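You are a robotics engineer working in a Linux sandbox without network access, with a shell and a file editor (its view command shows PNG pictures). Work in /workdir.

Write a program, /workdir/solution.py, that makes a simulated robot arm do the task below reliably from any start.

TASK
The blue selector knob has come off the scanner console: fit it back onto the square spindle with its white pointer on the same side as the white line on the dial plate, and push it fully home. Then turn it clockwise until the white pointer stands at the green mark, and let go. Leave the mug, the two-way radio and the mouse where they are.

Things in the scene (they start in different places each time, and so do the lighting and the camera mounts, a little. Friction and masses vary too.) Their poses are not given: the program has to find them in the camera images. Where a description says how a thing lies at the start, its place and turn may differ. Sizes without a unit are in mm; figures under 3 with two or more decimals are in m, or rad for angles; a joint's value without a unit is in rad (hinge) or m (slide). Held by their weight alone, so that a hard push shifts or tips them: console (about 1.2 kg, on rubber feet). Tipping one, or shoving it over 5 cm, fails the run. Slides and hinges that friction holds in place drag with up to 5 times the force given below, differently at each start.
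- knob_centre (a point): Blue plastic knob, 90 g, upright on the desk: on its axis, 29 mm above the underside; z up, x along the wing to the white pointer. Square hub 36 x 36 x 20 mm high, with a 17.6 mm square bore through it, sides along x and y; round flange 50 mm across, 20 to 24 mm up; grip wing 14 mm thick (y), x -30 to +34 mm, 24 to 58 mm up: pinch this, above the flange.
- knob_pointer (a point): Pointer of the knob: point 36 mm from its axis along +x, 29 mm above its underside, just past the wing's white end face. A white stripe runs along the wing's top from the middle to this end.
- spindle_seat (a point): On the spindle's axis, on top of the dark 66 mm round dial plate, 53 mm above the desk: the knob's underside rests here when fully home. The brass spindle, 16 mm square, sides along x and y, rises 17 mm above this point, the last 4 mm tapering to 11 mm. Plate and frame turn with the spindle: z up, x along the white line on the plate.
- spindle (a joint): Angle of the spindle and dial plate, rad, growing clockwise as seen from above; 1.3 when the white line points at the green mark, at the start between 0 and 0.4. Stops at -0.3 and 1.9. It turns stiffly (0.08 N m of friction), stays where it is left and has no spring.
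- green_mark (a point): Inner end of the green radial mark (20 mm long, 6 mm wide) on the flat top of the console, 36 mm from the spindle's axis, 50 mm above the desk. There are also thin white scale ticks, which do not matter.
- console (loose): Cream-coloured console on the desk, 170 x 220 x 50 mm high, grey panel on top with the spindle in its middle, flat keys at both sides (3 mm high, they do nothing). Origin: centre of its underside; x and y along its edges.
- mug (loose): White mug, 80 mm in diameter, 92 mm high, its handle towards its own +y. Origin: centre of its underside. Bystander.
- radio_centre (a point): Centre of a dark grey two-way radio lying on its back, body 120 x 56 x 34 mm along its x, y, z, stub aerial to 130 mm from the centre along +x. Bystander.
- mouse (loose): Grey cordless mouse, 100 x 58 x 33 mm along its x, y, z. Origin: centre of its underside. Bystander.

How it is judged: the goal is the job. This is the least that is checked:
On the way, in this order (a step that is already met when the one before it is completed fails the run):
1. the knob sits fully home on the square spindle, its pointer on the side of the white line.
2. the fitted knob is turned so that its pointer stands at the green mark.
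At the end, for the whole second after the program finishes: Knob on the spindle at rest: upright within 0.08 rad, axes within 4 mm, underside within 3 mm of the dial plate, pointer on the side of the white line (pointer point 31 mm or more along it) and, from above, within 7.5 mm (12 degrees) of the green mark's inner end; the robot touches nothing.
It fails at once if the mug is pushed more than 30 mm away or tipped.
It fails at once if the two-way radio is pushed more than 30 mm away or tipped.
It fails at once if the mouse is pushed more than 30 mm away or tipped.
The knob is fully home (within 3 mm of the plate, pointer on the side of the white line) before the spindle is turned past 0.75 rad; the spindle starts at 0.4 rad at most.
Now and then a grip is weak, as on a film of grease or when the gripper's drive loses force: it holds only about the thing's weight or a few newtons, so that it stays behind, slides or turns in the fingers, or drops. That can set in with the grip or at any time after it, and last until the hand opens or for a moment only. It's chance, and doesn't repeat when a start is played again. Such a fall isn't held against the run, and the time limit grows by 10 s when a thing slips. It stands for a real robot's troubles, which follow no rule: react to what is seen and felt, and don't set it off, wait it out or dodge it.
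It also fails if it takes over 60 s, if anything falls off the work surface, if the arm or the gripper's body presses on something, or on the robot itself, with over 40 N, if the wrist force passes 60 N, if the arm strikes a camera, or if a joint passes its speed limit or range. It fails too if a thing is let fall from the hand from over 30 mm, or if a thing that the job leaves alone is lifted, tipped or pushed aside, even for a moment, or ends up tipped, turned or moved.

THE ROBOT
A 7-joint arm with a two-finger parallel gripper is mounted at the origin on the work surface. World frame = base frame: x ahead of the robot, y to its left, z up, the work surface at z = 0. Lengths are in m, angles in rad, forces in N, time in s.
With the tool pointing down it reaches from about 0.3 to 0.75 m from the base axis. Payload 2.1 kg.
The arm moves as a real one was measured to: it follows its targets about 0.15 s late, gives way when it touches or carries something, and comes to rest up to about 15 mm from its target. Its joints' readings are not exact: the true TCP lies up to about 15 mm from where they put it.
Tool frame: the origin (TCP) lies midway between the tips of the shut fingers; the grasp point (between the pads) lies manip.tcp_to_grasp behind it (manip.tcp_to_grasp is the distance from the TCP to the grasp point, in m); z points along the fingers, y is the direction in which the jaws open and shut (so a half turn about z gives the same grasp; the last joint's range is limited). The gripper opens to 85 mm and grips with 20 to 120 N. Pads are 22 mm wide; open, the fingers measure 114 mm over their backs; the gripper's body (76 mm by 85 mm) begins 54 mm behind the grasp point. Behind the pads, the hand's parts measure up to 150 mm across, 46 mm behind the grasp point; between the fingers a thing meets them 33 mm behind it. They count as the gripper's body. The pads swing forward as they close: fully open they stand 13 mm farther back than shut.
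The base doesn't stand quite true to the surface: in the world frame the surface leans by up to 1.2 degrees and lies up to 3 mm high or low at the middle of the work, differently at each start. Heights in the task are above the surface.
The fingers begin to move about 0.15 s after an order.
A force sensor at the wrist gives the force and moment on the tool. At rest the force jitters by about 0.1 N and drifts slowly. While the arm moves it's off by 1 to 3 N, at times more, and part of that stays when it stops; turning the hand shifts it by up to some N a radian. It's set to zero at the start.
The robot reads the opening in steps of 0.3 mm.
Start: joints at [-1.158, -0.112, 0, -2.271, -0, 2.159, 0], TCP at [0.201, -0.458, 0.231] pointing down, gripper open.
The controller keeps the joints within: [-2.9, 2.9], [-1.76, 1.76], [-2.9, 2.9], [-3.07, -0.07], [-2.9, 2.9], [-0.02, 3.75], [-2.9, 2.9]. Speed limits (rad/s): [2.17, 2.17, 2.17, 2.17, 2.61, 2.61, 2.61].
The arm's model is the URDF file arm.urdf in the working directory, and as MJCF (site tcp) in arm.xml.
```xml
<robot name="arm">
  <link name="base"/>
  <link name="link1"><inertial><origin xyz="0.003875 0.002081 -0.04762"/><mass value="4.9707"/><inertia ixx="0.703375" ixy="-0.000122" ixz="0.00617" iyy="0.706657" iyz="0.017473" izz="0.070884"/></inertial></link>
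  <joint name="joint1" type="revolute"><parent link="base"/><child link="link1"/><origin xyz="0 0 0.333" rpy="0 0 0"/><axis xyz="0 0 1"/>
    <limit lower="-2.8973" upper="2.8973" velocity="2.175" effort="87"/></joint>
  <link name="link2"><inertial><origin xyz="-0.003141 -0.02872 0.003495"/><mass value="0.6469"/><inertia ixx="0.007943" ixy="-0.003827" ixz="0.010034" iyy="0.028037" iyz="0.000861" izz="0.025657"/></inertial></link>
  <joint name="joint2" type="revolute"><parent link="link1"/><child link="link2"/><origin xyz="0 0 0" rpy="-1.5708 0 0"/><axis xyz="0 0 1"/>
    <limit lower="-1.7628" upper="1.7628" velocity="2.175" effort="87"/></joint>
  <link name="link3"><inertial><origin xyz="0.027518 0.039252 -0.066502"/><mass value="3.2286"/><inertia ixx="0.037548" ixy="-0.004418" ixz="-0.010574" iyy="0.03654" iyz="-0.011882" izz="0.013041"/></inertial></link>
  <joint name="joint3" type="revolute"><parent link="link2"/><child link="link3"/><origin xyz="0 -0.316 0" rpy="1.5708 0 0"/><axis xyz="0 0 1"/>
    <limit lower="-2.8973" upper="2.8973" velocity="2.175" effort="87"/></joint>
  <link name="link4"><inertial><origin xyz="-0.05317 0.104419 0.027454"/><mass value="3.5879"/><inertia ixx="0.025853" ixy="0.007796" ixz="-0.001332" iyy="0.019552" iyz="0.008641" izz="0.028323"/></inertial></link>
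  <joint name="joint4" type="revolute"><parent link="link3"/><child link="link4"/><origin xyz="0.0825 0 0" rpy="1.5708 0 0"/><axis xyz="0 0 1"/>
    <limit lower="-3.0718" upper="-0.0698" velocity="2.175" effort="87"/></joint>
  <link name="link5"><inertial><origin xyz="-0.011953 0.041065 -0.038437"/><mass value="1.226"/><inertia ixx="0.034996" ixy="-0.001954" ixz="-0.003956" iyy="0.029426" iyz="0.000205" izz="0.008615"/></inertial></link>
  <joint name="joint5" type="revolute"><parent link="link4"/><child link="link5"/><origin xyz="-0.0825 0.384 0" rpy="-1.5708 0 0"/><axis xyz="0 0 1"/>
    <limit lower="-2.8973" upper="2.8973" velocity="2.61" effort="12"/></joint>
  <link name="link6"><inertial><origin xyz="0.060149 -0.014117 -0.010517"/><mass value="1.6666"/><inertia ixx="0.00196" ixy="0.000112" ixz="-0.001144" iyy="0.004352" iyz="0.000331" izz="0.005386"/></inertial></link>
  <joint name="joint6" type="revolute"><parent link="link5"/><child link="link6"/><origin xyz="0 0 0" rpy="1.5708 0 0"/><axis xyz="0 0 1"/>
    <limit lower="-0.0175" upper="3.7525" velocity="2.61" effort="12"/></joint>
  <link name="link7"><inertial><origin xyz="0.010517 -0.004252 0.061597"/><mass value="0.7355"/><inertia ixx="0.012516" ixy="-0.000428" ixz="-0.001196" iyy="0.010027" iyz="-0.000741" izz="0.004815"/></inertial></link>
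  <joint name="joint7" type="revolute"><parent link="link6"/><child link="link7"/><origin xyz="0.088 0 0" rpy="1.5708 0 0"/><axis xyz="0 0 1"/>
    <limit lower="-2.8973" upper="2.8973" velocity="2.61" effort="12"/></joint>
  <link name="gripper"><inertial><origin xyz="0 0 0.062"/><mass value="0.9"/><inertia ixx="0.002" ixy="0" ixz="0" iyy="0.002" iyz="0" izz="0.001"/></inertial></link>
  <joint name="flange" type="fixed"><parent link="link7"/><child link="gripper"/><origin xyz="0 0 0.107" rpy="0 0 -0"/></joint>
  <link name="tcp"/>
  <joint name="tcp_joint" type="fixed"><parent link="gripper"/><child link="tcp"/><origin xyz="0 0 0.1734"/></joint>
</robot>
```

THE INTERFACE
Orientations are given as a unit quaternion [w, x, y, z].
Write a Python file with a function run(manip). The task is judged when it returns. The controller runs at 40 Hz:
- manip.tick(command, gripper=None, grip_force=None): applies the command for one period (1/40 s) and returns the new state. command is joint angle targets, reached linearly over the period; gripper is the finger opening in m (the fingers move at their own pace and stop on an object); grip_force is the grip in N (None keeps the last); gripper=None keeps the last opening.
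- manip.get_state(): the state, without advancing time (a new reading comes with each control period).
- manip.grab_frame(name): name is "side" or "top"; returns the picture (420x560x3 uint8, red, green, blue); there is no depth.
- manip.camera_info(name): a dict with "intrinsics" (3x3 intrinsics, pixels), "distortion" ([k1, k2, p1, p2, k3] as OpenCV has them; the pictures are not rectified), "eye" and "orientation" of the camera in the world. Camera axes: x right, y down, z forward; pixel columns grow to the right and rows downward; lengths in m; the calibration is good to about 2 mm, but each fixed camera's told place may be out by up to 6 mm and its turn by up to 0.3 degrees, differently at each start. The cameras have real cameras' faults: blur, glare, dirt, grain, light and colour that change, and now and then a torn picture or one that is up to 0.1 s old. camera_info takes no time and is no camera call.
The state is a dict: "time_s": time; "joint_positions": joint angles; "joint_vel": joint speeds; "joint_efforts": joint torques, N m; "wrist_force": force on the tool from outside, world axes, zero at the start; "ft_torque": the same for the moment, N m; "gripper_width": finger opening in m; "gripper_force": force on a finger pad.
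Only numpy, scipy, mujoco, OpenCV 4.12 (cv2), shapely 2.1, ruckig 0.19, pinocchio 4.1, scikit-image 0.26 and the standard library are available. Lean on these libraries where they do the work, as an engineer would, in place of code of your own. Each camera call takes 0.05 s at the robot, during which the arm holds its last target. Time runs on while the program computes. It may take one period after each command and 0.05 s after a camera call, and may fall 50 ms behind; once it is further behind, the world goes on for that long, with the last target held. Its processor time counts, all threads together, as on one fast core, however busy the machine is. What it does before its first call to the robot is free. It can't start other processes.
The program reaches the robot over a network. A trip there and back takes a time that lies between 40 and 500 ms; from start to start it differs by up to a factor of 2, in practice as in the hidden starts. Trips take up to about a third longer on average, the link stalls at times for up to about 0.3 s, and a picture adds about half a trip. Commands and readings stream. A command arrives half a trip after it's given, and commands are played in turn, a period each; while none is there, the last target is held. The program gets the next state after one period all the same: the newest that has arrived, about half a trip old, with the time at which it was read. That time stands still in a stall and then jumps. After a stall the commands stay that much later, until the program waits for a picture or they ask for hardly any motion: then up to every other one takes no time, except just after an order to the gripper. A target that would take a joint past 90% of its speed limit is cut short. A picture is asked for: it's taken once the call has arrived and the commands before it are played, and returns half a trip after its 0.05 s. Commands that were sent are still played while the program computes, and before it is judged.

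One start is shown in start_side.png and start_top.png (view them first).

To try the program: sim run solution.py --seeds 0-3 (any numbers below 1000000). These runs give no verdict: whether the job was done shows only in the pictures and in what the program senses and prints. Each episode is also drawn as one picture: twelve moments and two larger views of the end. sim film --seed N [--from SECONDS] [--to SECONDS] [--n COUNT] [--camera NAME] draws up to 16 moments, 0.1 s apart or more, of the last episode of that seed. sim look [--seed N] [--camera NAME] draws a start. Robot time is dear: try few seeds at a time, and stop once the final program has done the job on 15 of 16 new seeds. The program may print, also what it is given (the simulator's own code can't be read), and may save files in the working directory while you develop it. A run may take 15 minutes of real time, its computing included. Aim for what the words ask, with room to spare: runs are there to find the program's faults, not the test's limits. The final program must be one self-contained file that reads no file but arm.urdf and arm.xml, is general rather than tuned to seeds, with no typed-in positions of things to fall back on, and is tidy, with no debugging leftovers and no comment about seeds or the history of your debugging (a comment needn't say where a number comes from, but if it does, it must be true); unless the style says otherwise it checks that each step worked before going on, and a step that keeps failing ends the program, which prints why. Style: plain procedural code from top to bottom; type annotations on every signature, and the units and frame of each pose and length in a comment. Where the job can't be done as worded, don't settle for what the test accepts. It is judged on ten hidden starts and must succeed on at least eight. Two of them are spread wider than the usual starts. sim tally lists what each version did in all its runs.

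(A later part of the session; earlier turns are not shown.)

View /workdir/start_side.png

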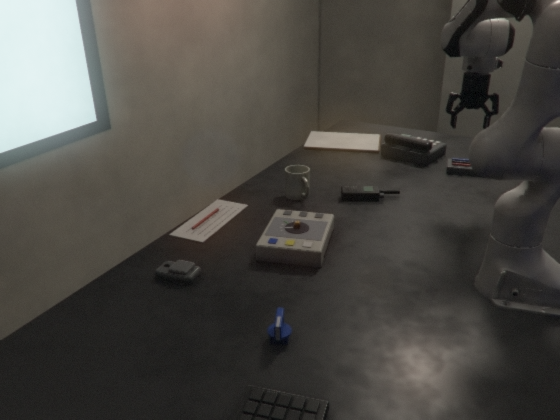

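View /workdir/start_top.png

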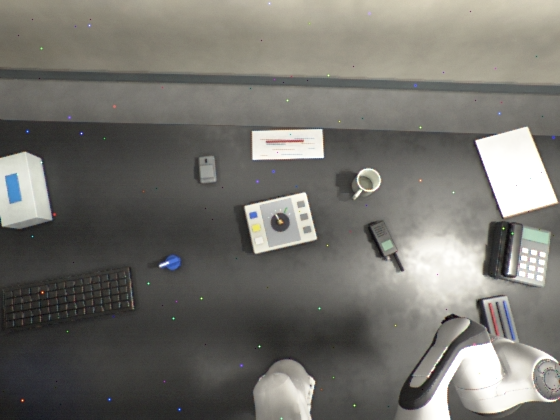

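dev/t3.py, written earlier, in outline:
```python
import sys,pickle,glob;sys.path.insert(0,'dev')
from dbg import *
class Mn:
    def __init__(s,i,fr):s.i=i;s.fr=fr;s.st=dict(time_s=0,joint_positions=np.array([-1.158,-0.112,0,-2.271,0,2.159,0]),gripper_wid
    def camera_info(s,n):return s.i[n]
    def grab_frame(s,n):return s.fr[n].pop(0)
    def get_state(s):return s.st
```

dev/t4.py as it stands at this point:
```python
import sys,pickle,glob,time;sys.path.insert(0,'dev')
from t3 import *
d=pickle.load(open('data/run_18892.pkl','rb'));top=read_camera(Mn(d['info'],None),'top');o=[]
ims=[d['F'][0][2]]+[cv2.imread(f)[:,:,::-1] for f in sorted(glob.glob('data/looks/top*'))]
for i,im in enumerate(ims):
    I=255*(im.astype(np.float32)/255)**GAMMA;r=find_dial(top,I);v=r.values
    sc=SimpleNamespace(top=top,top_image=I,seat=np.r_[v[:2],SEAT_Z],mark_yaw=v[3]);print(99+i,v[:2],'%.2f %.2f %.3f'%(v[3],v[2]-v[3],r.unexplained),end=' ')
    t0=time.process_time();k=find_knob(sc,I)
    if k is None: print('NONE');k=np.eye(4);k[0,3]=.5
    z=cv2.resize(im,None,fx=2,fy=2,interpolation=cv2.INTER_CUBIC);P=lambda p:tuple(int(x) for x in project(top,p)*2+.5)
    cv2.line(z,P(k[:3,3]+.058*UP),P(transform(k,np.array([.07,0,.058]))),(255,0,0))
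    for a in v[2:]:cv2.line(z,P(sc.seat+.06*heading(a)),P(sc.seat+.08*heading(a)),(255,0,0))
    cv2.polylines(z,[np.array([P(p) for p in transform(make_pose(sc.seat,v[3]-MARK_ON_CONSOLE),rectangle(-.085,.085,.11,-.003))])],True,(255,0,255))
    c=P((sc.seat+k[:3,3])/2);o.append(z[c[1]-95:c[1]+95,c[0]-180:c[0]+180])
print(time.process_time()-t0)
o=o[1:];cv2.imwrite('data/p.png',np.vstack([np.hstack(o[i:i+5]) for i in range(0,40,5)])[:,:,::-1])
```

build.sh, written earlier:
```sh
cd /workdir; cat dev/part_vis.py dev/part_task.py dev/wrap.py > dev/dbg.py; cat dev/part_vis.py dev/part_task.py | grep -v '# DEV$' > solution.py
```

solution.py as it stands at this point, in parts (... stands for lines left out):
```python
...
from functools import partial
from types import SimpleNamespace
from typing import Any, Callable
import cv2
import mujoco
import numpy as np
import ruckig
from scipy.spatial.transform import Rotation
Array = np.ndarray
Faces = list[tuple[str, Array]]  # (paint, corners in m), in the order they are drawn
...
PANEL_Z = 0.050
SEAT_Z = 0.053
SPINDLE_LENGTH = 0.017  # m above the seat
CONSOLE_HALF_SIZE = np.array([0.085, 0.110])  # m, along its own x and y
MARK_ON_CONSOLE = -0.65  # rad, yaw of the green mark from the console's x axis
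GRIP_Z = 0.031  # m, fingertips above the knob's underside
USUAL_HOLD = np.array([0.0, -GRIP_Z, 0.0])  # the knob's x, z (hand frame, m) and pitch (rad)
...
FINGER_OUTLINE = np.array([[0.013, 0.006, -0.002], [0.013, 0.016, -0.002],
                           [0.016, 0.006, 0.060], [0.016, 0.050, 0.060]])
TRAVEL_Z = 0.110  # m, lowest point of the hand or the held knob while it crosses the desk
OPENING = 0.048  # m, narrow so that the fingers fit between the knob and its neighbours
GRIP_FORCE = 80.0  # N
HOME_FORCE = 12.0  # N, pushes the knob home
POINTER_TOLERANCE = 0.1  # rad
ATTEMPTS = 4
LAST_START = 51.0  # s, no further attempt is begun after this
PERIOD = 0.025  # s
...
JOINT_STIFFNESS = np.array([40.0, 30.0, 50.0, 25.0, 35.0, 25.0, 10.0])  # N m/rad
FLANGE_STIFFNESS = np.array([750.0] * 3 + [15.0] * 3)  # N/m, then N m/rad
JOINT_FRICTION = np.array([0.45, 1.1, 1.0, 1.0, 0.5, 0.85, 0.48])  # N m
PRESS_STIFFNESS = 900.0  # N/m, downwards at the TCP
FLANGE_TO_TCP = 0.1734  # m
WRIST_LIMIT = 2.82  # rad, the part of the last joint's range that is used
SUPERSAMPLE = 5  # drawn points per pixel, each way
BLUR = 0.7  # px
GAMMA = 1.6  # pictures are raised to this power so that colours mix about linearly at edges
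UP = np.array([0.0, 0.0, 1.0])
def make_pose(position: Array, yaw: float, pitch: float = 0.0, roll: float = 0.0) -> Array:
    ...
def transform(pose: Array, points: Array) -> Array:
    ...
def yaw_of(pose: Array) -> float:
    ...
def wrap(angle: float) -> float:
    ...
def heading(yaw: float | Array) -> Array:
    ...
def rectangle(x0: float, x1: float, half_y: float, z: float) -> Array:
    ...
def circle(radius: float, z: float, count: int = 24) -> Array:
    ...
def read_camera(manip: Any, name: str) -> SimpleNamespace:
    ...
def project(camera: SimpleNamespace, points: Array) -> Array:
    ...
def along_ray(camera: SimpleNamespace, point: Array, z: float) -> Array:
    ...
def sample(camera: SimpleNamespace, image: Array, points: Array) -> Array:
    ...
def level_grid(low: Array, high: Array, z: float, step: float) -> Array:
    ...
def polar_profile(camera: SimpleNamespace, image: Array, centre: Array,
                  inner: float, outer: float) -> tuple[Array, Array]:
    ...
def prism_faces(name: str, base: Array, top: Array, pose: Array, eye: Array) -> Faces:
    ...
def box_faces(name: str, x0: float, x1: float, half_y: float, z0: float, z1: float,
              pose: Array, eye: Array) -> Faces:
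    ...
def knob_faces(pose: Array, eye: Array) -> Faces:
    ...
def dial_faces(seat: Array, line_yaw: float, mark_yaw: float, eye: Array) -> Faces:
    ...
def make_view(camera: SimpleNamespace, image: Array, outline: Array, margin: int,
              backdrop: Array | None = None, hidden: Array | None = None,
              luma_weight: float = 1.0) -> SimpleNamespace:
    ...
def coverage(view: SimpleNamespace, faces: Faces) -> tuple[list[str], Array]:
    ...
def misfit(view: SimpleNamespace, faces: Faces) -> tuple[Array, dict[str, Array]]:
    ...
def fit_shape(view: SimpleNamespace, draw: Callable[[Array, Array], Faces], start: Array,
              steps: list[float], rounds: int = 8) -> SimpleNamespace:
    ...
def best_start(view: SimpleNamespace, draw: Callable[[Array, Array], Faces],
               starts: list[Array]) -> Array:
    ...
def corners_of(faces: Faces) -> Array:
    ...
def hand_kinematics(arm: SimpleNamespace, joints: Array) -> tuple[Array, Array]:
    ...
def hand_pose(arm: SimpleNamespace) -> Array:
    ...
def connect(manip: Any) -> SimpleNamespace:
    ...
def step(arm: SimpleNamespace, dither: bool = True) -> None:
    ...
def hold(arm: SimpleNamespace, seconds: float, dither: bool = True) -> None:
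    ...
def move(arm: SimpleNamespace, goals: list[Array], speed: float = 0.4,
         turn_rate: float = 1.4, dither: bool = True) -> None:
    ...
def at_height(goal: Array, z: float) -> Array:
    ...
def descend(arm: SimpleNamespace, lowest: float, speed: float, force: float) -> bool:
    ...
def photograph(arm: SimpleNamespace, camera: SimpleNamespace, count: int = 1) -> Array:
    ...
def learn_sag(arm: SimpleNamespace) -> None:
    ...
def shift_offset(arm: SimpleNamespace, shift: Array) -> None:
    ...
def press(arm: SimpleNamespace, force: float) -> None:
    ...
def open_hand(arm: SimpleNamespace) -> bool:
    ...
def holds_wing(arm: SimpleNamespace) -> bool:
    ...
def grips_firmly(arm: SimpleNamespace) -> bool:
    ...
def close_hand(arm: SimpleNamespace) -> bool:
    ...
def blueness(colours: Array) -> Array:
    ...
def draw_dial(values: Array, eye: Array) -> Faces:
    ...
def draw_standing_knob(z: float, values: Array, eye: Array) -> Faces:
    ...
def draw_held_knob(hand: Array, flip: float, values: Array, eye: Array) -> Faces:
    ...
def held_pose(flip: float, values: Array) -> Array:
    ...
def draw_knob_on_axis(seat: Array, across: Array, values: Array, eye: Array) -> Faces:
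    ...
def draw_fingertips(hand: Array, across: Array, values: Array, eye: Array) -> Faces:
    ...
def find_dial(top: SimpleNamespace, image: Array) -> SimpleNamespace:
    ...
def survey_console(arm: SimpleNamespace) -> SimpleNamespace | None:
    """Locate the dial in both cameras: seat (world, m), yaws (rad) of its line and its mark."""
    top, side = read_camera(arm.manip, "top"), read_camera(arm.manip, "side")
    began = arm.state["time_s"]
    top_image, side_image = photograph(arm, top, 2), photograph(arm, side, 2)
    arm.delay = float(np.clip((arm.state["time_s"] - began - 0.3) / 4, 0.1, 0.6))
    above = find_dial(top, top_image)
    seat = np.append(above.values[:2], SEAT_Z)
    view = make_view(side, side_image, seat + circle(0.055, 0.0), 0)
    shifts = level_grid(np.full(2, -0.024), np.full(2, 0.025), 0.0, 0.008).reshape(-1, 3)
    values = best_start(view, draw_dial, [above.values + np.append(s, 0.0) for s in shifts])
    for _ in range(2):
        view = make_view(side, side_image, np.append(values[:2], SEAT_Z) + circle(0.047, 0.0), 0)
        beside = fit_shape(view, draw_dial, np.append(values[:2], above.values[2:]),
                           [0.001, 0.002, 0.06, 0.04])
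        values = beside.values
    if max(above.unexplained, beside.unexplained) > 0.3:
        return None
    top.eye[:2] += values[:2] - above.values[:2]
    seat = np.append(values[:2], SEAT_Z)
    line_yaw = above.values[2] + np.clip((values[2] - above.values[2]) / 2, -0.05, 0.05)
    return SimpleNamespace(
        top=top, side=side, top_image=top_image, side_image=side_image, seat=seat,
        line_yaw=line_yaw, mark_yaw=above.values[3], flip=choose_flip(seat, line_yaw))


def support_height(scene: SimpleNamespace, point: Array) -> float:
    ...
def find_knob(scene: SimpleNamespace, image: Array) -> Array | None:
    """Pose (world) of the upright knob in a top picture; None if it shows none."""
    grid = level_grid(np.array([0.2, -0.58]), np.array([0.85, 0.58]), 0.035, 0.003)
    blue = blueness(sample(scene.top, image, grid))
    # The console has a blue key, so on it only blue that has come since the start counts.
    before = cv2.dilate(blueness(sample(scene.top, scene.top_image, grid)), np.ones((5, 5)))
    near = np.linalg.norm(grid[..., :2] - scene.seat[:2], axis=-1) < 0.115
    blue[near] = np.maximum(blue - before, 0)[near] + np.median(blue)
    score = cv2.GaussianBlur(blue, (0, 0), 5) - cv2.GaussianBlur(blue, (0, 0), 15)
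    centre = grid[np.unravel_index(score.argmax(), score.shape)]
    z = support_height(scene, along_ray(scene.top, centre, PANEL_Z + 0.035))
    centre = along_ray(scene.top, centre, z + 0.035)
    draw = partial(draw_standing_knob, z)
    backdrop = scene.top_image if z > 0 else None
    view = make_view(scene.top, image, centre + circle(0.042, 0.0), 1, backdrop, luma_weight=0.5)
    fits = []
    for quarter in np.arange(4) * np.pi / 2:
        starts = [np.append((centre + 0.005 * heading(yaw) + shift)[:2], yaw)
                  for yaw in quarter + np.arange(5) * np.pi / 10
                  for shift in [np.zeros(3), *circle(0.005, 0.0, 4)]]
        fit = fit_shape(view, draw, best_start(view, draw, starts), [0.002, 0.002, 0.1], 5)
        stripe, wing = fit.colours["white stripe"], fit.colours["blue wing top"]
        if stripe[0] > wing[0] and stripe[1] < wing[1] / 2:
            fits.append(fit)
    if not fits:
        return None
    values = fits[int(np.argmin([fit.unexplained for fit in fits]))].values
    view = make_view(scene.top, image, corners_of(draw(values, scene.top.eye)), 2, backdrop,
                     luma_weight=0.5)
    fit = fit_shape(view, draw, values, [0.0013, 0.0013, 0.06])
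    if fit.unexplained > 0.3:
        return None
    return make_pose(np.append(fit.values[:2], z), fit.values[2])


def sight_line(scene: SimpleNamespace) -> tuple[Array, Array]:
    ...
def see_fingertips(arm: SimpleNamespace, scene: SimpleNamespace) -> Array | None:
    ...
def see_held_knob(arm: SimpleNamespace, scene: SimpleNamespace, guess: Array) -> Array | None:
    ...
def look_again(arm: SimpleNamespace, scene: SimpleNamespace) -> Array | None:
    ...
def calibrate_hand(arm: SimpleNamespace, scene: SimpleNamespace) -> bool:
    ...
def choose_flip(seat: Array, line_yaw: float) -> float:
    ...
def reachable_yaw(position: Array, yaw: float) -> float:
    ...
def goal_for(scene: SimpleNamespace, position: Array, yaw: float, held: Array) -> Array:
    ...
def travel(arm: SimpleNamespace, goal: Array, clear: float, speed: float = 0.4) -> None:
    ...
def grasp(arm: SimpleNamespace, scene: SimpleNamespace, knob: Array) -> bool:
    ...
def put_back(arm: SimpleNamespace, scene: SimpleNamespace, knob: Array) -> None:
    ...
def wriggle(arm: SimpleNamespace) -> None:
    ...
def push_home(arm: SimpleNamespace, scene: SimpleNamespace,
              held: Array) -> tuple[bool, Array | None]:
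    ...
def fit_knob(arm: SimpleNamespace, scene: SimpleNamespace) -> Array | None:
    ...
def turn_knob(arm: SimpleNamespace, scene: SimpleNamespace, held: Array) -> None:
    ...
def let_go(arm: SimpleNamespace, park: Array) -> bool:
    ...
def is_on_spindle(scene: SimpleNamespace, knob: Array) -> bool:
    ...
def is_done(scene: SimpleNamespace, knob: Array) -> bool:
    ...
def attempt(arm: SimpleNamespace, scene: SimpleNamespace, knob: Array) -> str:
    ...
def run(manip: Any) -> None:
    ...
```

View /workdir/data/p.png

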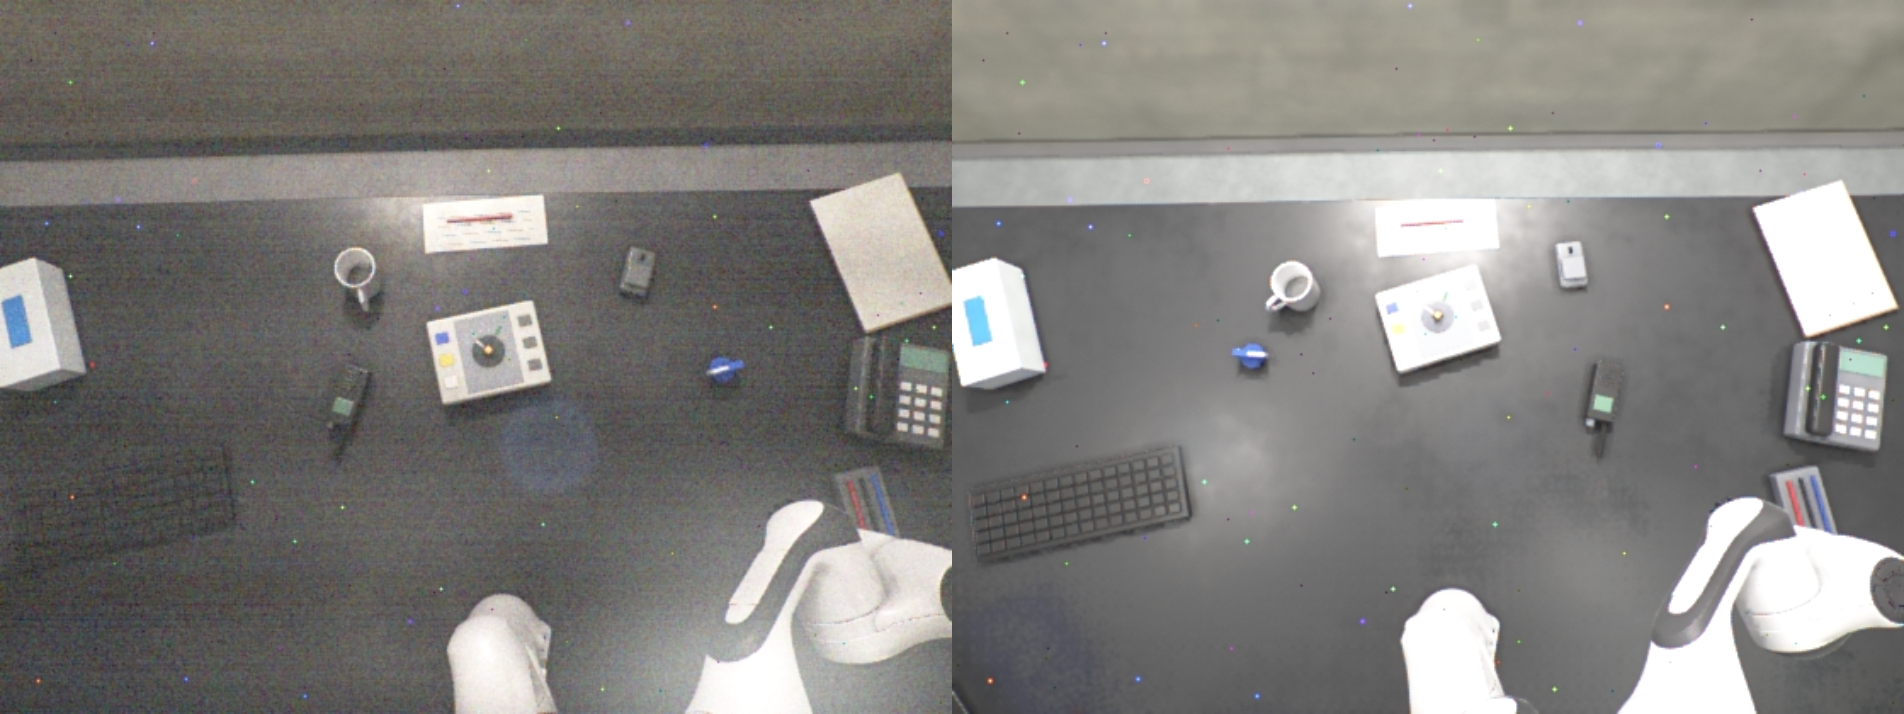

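```bash
cd /workdir; cat > dev/t5.py <<'E'
import sys,pickle,glob,time;sys.path.insert(0,'dev')
from t3 import *
import dbg
d=pickle.load(open('data/run_18892.pkl','rb'));top=read_camera(Mn(d['info'],None),'top')
I=255*(cv2.imread('data/looks/top_115.png')[:,:,::-1].astype(np.float32)/255)**GAMMA;v=find_dial(top,I).values
sc=SimpleNamespace(top=top,top_image=I,seat=np.r_[v[:2],SEAT_Z],mark_yaw=v[3])
f0=dbg.fit_shape
def f(*a):
    r=f0(*a);print(a[2],r.values,r.unexplained,r.colours['white stripe'],r.colours['blue wing top']);return r
dbg.fit_shape=f;find_knob(sc,I)
E
python3 dev/t5.py
```

```text
[ 0.5285 -0.4722  1.2566] [ 0.5254 -0.4686  1.6732] 0.18114457760072386 [55.1395 70.2963  8.5411] [ 51.498  110.1279  18.4354]
[ 0.527  -0.467   1.5708] [ 0.5244 -0.4689  1.7281] 0.16719951498972396 [69.8293 58.0127  6.3923] [ 51.6738 111.3503  18.6051]
[ 0.5255 -0.4768  4.3982] [ 0.5263 -0.4743  4.651 ] 0.2951512779596035 [34.5028 57.881   9.9946] [50.1782 93.0062 13.4669]
[ 0.527  -0.472   4.7124] [ 0.5245 -0.4678  4.8616] 0.21642730779453004 [ 48.3657 115.6852  20.5866] [59.952  82.3014 11.4398]
```

```bash
cd /workdir; sed -i 's|stripe\[1\] < wing\[1\] / 2:|stripe[1] < wing[1]:|; s/if max(above.unexplained, beside.unexplained) > 0.3:/if max(above.unexplained, beside.unexplained) > 0.45:/; s/photograph(arm, top, 2), photograph(arm, side, 2)/photograph(arm, top, 3), photograph(arm, side, 3)/; s|began - 0.3) / 4|began - 0.3) / 6|' dev/part_task.py; sh dev/build.sh; python3 dev/t4.py | awk '{print $1,$NF}' | grep -c NONE; sim run dev/dbg.py --seeds 5,114,115,124,126,129,113,128 | grep -v drawn
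```

```text
0
seed 5: ran (30.26 s, 1.43 s of it while the program computed)
  peaks (forces smoothed over 0.04 s; joint_speed as a share of its limit): {'wrist_N': 15.08, 'joint_speed': 0.62}
  printed:
    dial [ 0.5979 -0.0349  0.5149 -0.7929] 0.03856882174362083 [ 0.5984 -0.0308  0.5149 -0.7734] 0.0984881379261515 0.15971666666666665
    knob 0.0 [ 0.6322 -0.2159  2.551 ] 0.10217284982019899 [0.2663]
    tips [ 0.0051 -0.0103] 0.12662453718758082
    offset 6.7833 [-0.0103  0.0098 -0.0037] [ 0.0004  0.0005 -0.0035]
    close 12.375 27.88435846567154 0.013462
    close 13.6 81.76363706588745 0.012446
    held 17.4583 [-0.0041 -0.0334  0.0577] 0.05087319721102696 [-0.0053 -0.0025  0.0385] 81.47670865058899 [-0.6999 -0.689  -1.347 ]
    touch 0.0006898997711358018
    held 21.1667 [-0.0039 -0.0332  0.0482] 0.05377635499173525 [0.     0.0001 0.0007] 83.46722960472107 [-4.2748 -1.412  12.5719]
    under [ 0.0007 -0.0011  0.    ]
    turn -0.03359738072029694 0.012446 82.99853324890137 [0.0737 1.869  0.2983]
    knob 0.053 [ 0.5967 -0.0299  5.5696] 0.1009673051617079 [0.2484 0.0915]
    final [ 0.0004 -0.0015] [-0.0017  0.0008  0.    ] 0.041307885127269905 0.07935030561218692 0.05720986799878443
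    Done: the knob is home, its pointer 3.1 degrees from the mark.
    data/run_18892.pkl
seed 114: ran (29.47 s, 1.43 s of it while the program computed)
  peaks (forces smoothed over 0.04 s; joint_speed as a share of its limit): {'wrist_N': 14.24, 'joint_speed': 0.58}
  printed:
    dial [ 0.6748  0.0687  0.551  -0.5201] 0.051216795144788406 [ 0.6797  0.0738  0.5066 -0.5499] 0.04411708938237084 0.13611666666666666
    knob 0.0 [ 0.456  -0.4606  4.3315] 0.050272299346605064 [0.0359 0.0421]
    tips [ 0.0076 -0.0082] 0.13039558349413174
    offset 6.6083 [-0.0086 -0.0001 -0.0061] [ 0.0007  0.0007 -0.0037]
    close 12.5333 78.89675617218018 0.012954
    held 16.7333 [ 0.0073 -0.028   0.0146] 0.09837744305411135 [0.0054 0.0036 0.0444] 78.60311150550842 [-0.161   0.8187 -0.9526]
    touch 0.0004035318516803499
    held 20.4667 [ 0.0073 -0.0275  0.0068] 0.13924314602095056 [ 0.0014 -0.0006  0.0006] 80.79288482666016 [-4.5731 -1.1424 12.6034]
    under [ 0.0021 -0.0016  0.    ]
    turn -0.030686023026300635 0.012954 78.9714002609253 [ 0.0969 -0.7513  0.2165]
    knob 0.053 [0.6798 0.0763 5.8532] 0.0982455824000278 [0.1792 0.094 ]
    final [ 0.0009 -0.0016] [0.0001 0.0025 0.    ] 0.07686121453464523 0.09012472153901285 0.04588216551380594
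    Done: the knob is home, its pointer 4.7 degrees from the mark.
    data/run_61302.pkl
seed 115: ran (29.67 s, 1.57 s of it while the program computed)
  peaks (forces smoothed over 0.04 s; joint_speed as a share of its limit): {'wrist_N': 14.45, 'joint_speed': 0.57}
  printed:
    dial [ 0.5453  0.0188  0.8074 -0.4512] 0.07274236387449004 [ 0.5482  0.016   0.8407 -0.4738] 0.08683251422110286 0.16805
    knob 0.0 [ 0.5083 -0.456   1.8037] 0.10411197393713974 [0.1585]
    tips [ 0.0053 -0.0055] 0.028154649585767348
    offset 7.0333 [-0.0053 -0.0012 -0.0049] [ 0.0004  0.0002 -0.0037]
    close 12.4583 78.87631416320801 0.012954
    held 16.4583 [-0.0097 -0.0281  0.0655] 0.06678821888240939 [-0.0074 -0.0069  0.044 ] 78.5730528831482 [ 0.5461  0.3729 -1.0245]
    touch -0.00047822890523144257
    held 20.45 [-0.0101 -0.0273  0.0864] 0.06864586428969219 [ 0.0023 -0.0022 -0.0001] 80.8457350730896 [-3.8173 -2.5184 13.5919]
    under [ 0.0022 -0.002   0.    ]
    turn -0.03582135167551659 0.012954 80.22289395332336 [-0.2081  1.5339  0.3632]
    knob 0.053 [0.5494 0.0169 5.9123] 0.11236918505760046 [0.1154 0.1149]
    final [-0.0008 -0.001 ] [0.0012 0.0009 0.    ] 0.03609551015746071 0.08033305110659894 0.051003735310527744
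    Done: the knob is home, its pointer 2.9 degrees from the mark.
    data/run_15944.pkl
seed 124: ran (31.95 s, 1.41 s of it while the program computed)
  peaks (forces smoothed over 0.04 s; joint_speed as a share of its limit): {'wrist_N': 13.49, 'joint_speed': 0.57}
  printed:
    dial [ 0.6938  0.0208  0.5155 -0.507 ] 0.03598002944538828 [ 0.6685  0.039   0.4891 -0.509 ] 0.05486301559256344 0.19166666666666665
    knob 0.0 [0.6532 0.2325 2.7803] 0.08765201231519024 [0.0781 0.205 ]
    tips [ 0.0092 -0.0166] 0.012363549336440176
    offset 7.2 [-0.0197  0.0175 -0.0037] [ 0.0011  0.0006 -0.0039]
    close 13.1 79.71994757652283 0.0127
    held 17.2167 [-0.0075 -0.0326  0.0222] 0.018479888174925137 [-0.0072 -0.0038  0.0399] 79.6548342704773 [-0.5277  0.53   -0.6619]
    touch 0.013719002612068695
    held 22.8417 [-0.0072 -0.0326  0.0302] 0.07236216233299021 [ 0.0026 -0.0036 -0.0033] 81.72236680984497 [-4.2046 -2.5257 12.8065]
    under [-0.0006  0.0019  0.    ]
    turn -0.040223158101503564 0.0127 81.14338874816895 [0.0255 1.3088 0.3995]
    knob 0.053 [0.668  0.0377 5.9359] 0.1277462558579321 [0.145  0.1448]
    final [ 0.0006 -0.0016] [-0.0006 -0.0013  0.    ] 0.03207032161101653 0.15968265889765743 0.053210313283803705
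    Done: the knob is home, its pointer 4.3 degrees from the mark.
    data/run_65844.pkl
seed 126: ran (31.62 s, 1.36 s of it while the program computed)
  peaks (forces smoothed over 0.04 s; joint_speed as a share of its limit): {'wrist_N': 13.16, 'joint_speed': 0.68}
  printed:
    dial [ 0.6213  0.0192  0.8112 -0.3465] 0.13473964462065435 [ 0.6267  0.0138  0.842  -0.3786] 0.03714410464147357 0.15555
    knob 0.0 [0.5561 0.3992 4.6014] 0.07438027460811752 [0.0711 0.0701]
    tips [ 0.0041 -0.0039] 0.03638669482966041
    offset 6.9667 [-0.0009 -0.0072 -0.0066] [ 0.0007  0.0009 -0.0034]
    close 12.9667 81.68542385101318 0.012192
    held 17.2 [-0.0069 -0.0375  0.0125] 0.05283499722311165 [-0.0059 -0.0057  0.0339] 81.29127144813538 [-0.2691  0.0409 -1.549 ]
    touch 0.015836940209929623
    held 22.5583 [-0.007  -0.0369  0.0092] 0.03463199095695895 [ 0.0037 -0.003  -0.0005] 83.13394904136658 [-3.1411 -2.2348 12.876 ]
    under [ 0.0032 -0.0021  0.    ]
    turn -0.03399148681119257 0.012192 82.20958113670349 [-0.4421  1.1883  0.2607]
    knob 0.053 [0.6275 0.0142 6.0123] 0.05815725704168376 [0.08   0.0749]
    final [-0.0004 -0.0006] [0.0008 0.0004 0.    ] -0.022293367001961606 0.0756111960438477 0.034857924430523095
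    Done: the knob is home, its pointer 0.6 degrees from the mark.
    data/run_97067.pkl
seed 129: ran (27.23 s, 1.35 s of it while the program computed)
  peaks (forces smoothed over 0.04 s; joint_speed as a share of its limit): {'wrist_N': 15.16, 'joint_speed': 0.54}
  printed:
    dial [ 0.5457 -0.0923  0.6077 -0.4083] 0.1280013383671223 [ 0.546  -0.1022  0.5619 -0.4123] 0.06405887803535724 0.1527833333333333
    knob 0.0 [ 0.4599 -0.4266  0.0655] 0.0684053078568733 [0.0656 0.1411]
    tips [ 0.0101 -0.006 ] 0.03858067469563952
    offset 6.625 [-0.0094 -0.0038 -0.0057] [ 0.0007  0.0003 -0.0035]
    close 11.625 81.70798301696777 0.012446
    held 15.1167 [-0.0013 -0.0356 -0.0201] 0.08611780455703026 [-0.0037 -0.0001  0.0361] 81.58357858657837 [ 0.1224  1.0936 -1.2493]
    touch 0.000302328686395098
    held 18.7583 [-0.0016 -0.0352 -0.0169] 0.06616012751994878 [0.0012 0.     0.0004] 83.87827634811401 [-5.224   1.5681 14.1759]
    under [ 0.0015 -0.0006  0.    ]
    turn -0.028537417498875506 0.012446 82.70711302757263 [0.0933 0.4141 0.1708]
    knob 0.053 [ 0.5442 -0.1026  5.9612] 0.09790680941262116 [0.0906 0.0905]
    final [ 0.0014 -0.0005] [-0.0019 -0.0004  0.    ] 0.008968897675094567 0.08632271708123884 0.07387336936257925
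    Done: the knob is home, its pointer 2.0 degrees from the mark.
    data/run_79040.pkl
seed 113: ran (28.67 s, 1.35 s of it while the program computed)
  peaks (forces smoothed over 0.04 s; joint_speed as a share of its limit): {'wrist_N': 13.27, 'joint_speed': 0.48}
  printed:
    dial [ 0.616  -0.1213  0.5319 -0.6003] 0.05626196488682292 [ 0.618  -0.1241  0.4047 -0.5802] 0.05746167302366195 0.17638333333333334
    knob 0.0 [0.5931 0.314  2.0536] 0.05280492395979857 [0.0434]
    tips [-0.0032 -0.008 ] 0.09092117467648751
    offset 6.6583 [ 0.0023  0.0028 -0.0073] [ 0.0013  0.0003 -0.0046]
    close 12.1333 79.38199639320374 0.0127
    held 16.0333 [-0.0015 -0.0305  0.0096] 0.08273310153449806 [-0.0025 -0.0007  0.0424] 79.11595702171326 [-0.6329 -0.3629 -0.5063]
    touch -0.0007890836943942603
    held 19.7667 [-0.0015 -0.0313  0.024 ] 0.14673689059235015 [ 0.0004 -0.0026 -0.0018] 80.76933860778809 [-1.8502 -0.9456  9.8961]
    under [-0.0014  0.0011  0.    ]
    turn -0.03237254405302448 0.0127 80.00629663467407 [ 0.2679 -0.4976  0.1831]
    knob 0.053 [ 0.6157 -0.1252  5.7783] 0.11594840793971617 [0.1312 0.0822]
    final [ 0.0006 -0.0004] [-0.0023 -0.0011  0.    ] 0.024020607244930492 0.09535763958165777 0.04435624789386294
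    Done: the knob is home, its pointer 2.7 degrees from the mark.
    data/run_78502.pkl
seed 128: ran (29.7 s, 1.37 s of it while the program computed)
  peaks (forces smoothed over 0.04 s; joint_speed as a share of its limit): {'wrist_N': 13.74, 'joint_speed': 0.66}
  printed:
    dial [ 0.5743  0.0989  0.5486 -0.6868] 0.07798440314665424 [ 0.5715  0.1081  0.5164 -0.7075] 0.0716530950885197 0.13888333333333333
    knob 0.0 [0.521  0.2938 5.4366] 0.07375668319537902 [0.0623]
    tips [ 0.0057 -0.0122] 0.02646033179751062
    offset 6.75 [-0.0105  0.0088 -0.0052] [ 0.0007  0.0008 -0.0033]
    close 11.9 79.88029718399048 0.0127
    held 15.3083 [ 0.0006 -0.0323  0.0073] 0.06271610039313928 [-0.0005  0.      0.039 ] 79.63951349258423 [-0.3747 -0.1181 -0.6432]
    touch 0.014806802954869663
    held 20.525 [ 0.001  -0.0317  0.0017] 0.07895975987437612 [ 0.0029 -0.0029 -0.0017] 81.2052869796753 [-0.5622 -1.4526  9.3137]
    under [ 0.0014 -0.0002  0.    ]
    turn -0.03133535951267952 0.0127 80.54277062416077 [0.4586 0.0682 0.1748]
    knob 0.053 [0.5729 0.1073 5.6607] 0.07503848423644781 [0.3112 0.0612]
    final [-0.0005 -0.0006] [ 0.0014 -0.0008  0.    ] 0.004064521298679846 0.06429866899556336 0.07216921877987523
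    Done: the knob is home, its pointer 1.4 degrees from the mark.
    data/run_16368.pkl
8 run
```

```bash
cd /workdir; python3 - <<'E'
import numpy as np
# top dial, side dial, knob x y yaw, offset xy, held x
D=[(.643,.0175,.6315,.025,.6468,-.1789,1.45,-.0125,.0117,-.0065),(.6173,.1291,.616,.1263,.4943,.2929,4.177,-.0107,.0052,-.007),(.4822,-.0959,.482,-.0835,.5045,-.2552,3.46,-.0019,.0155,-.0001),
(.4585,.003,.4586,.004,.3763,.3603,6.168,-.0068,-.0005,.0004),(.5565,.0072,.5591,.0149,.4924,-.1781,6.237,-.0091,.0066,.0031),(.5731,.0722,.5799,.065,.4444,-.3354,5.518,-.0041,-.0072,.0019),
(.6014,.0445,.6103,.0434,.5367,.3786,1.616,-.0027,.0001,.004),(.6027,-.0111,.6011,-.0177,.4607,-.3173,5.213,-.0072,-.0085,.0026),(.5979,-.0349,.5984,-.0308,.6322,-.2159,2.551,-.0103,.0098,-.0041),
(.6748,.0687,.6797,.0738,.456,-.4606,4.33,-.0086,-.0001,.0073),(.5453,.0188,.5482,.016,.5083,-.456,1.80,-.0053,-.0012,-.0097),(.6938,.0208,.6685,.039,.6532,.2325,2.78,-.0197,.0175,-.0075),
(.6213,.0192,.6267,.0138,.5561,.3992,4.6,-.0009,-.0072,-.0069),(.5457,-.0923,.546,-.1022,.4599,-.4266,.0655,-.0094,-.0038,-.0013),(.616,-.1213,.618,-.1241,.5931,.314,2.05,.0023,.0028,-.0015),(.5743,.0989,.5715,.1081,.521,.2938,5.44,-.0105,.0088,.0006)]
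D=np.array(D);c=lambda a,b:D[:,a]+1j*D[:,b]
T,S,K,e=c(0,1),c(2,3),c(4,5),c(7,8);u=np.exp(1j*D[:,6]);x=D[:,9]
print(np.round((e-(S-T))*1e3))
for w in(0,.5,1):
    p=(-(np.exp(1j*(np.angle(K)-np.angle(S)))-1)*(e-w*(S-T))/u).real;print(w,np.sqrt(np.mean(x**2)),np.sqrt(np.mean((x-p)**2)),np.round((x-p)*1e3))
E
cat > dev/t6.py <<'E'
import sys,pickle,glob,time;sys.path.insert(0,'dev')
from t3 import *
import io,contextlib
for f in sorted(glob.glob('data/run_*')):
    d=pickle.load(open(f,'rb'));F=d['F'];n=sum(1 for x in F[:7] if x[0]<20)
    tops=[x[2] for x in F if x[1]=='top'];sides=[x[2] for x in F if x[1]=='side']
    if len(tops)<4: continue
    m=Mn(d['info'],dict(top=[tops[0],tops[1],tops[1]],side=[sides[0],sides[1],sides[1]]));arm=connect(m)
    with contextlib.redirect_stdout(io.StringIO()): sc=survey_console(arm)
    I=255*(np.mean(tops[-2:],0).astype(np.float32)/255)**GAMMA;dr=partial(draw_standing_knob,SEAT_Z);o=[]
    for bd,lw in((sc.top_image,.5),(sc.top_image,.1),(None,.1),(None,0.01)):
        v=np.r_[sc.seat[:2],sc.mark_yaw];r=fit_shape(make_view(sc.top,I,corners_of(dr(v,sc.top.eye)),2,bd,luma_weight=lw),dr,v,[.0013,.0013,.06],12);o.append((r.values-v)[2])
    print(f,np.array(o))
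E
python3 dev/t6.py
```

```text
[ -1.+4.j  -9.+8.j  -2.+3.j  -7.-2.j -12.-1.j -11.-0.j -12.+1.j  -6.-2.j
 -11.+6.j -14.-5.j  -8.+2.j   6.-1.j  -6.-2.j -10.+6.j   0.+6.j  -8.-0.j]
0 0.004998437255783051 0.00426377940811269 [-3. -3. -4.  3.  6. -4.  3. -4. -5. -0. -6. -6. -8. -2.  0.  2.]
0.5 0.004998437255783051 0.0037640334234724537 [-5. -3. -3.  3.  5. -3.  0. -2. -5. -2. -6. -6. -6.  1. -0.  2.]
1 0.004998437255783051 0.0038275138023680685 [-6. -3. -1.  4.  3. -1. -2. -0. -4. -5. -5. -7. -4.  4. -1.  3.]
data/run_15944.pkl [0.0822 0.0695 0.0673 0.066 ]
data/run_16368.pkl [0.065  0.0862 0.0806 0.0849]
data/run_18144.pkl [0.027  0.0142 0.024  0.009 ]
data/run_18577.pkl [0.0934 0.0934 0.09   0.0869]
data/run_18892.pkl [0.0821 0.0774 0.0736 0.0726]
data/run_58344.pkl [0.1104 0.1285 0.1313 0.1303]
data/run_61302.pkl [0.0862 0.084  0.092  0.098 ]
data/run_65844.pkl [0.1577 0.1824 0.1928 0.1925]
data/run_68718.pkl [0.0505 0.0722 0.0621 0.061 ]
data/run_70782.pkl [0.042  0.043  0.0428 0.0347]
data/run_78502.pkl [0.0947 0.092  0.0986 0.096 ]
data/run_79040.pkl [0.0705 0.0752 0.0682 0.065 ]
data/run_97067.pkl [0.0711 0.0737 0.0922 0.0921]
```

```bash
cd /workdir; cat > dev/t7.py <<'E'
import sys,pickle,glob,time;sys.path.insert(0,'dev')
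from t3 import *
import io,contextlib
rows=[]
for f in sys.argv[1:]:
    d=pickle.load(open('data/run_%s.pkl'%f,'rb'));F=d['F']
    tops=[x[2] for x in F if x[1]=='top'];sides=[x[2] for x in F if x[1]=='side']
    m=Mn(d['info'],dict(top=[tops[0],tops[1],tops[1]],side=[sides[0],sides[1],sides[1]]));arm=connect(m)
    with contextlib.redirect_stdout(io.StringIO()): sc=survey_console(arm)
    o=[]
    for cam,im,z,ov in((sc.top,np.mean(tops[:2],0),.05,1),(sc.top,np.mean(tops[-2:],0),.111,0),(sc.top,np.mean(tops[-2:],0),.111,1),(sc.side,np.mean(sides[-2:],0),.111,1)):
        g=level_grid(np.array([-.065,-.065]),np.array([.065,.065]),z-SEAT_Z,.13/400)[:400,:400];pose=make_pose(sc.seat,sc.mark_yaw);P=transform(pose,g)
        v=cv2.remap(im.astype(np.float32),project(cam,P).astype(np.float32),None,cv2.INTER_CUBIC);v=np.clip(v*230/np.percentile(v,98),0,255).astype(np.uint8)
        if ov:
            r=rectangle(.036,.056,.003,0) if z<.06 else rectangle(-.03,.035,.007,0)
            cv2.polylines(v,[((r[:,1::-1]+.065)/.13*400).astype(np.int32)],True,(255,0,0))
        o.append(v)
    rows.append(np.hstack(o))
cv2.imwrite('data/p.png',np.vstack(rows)[:,:,::-1])
E
python3 dev/t7.py 65844 58344 78502 61302
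```

View /workdir/data/p.png

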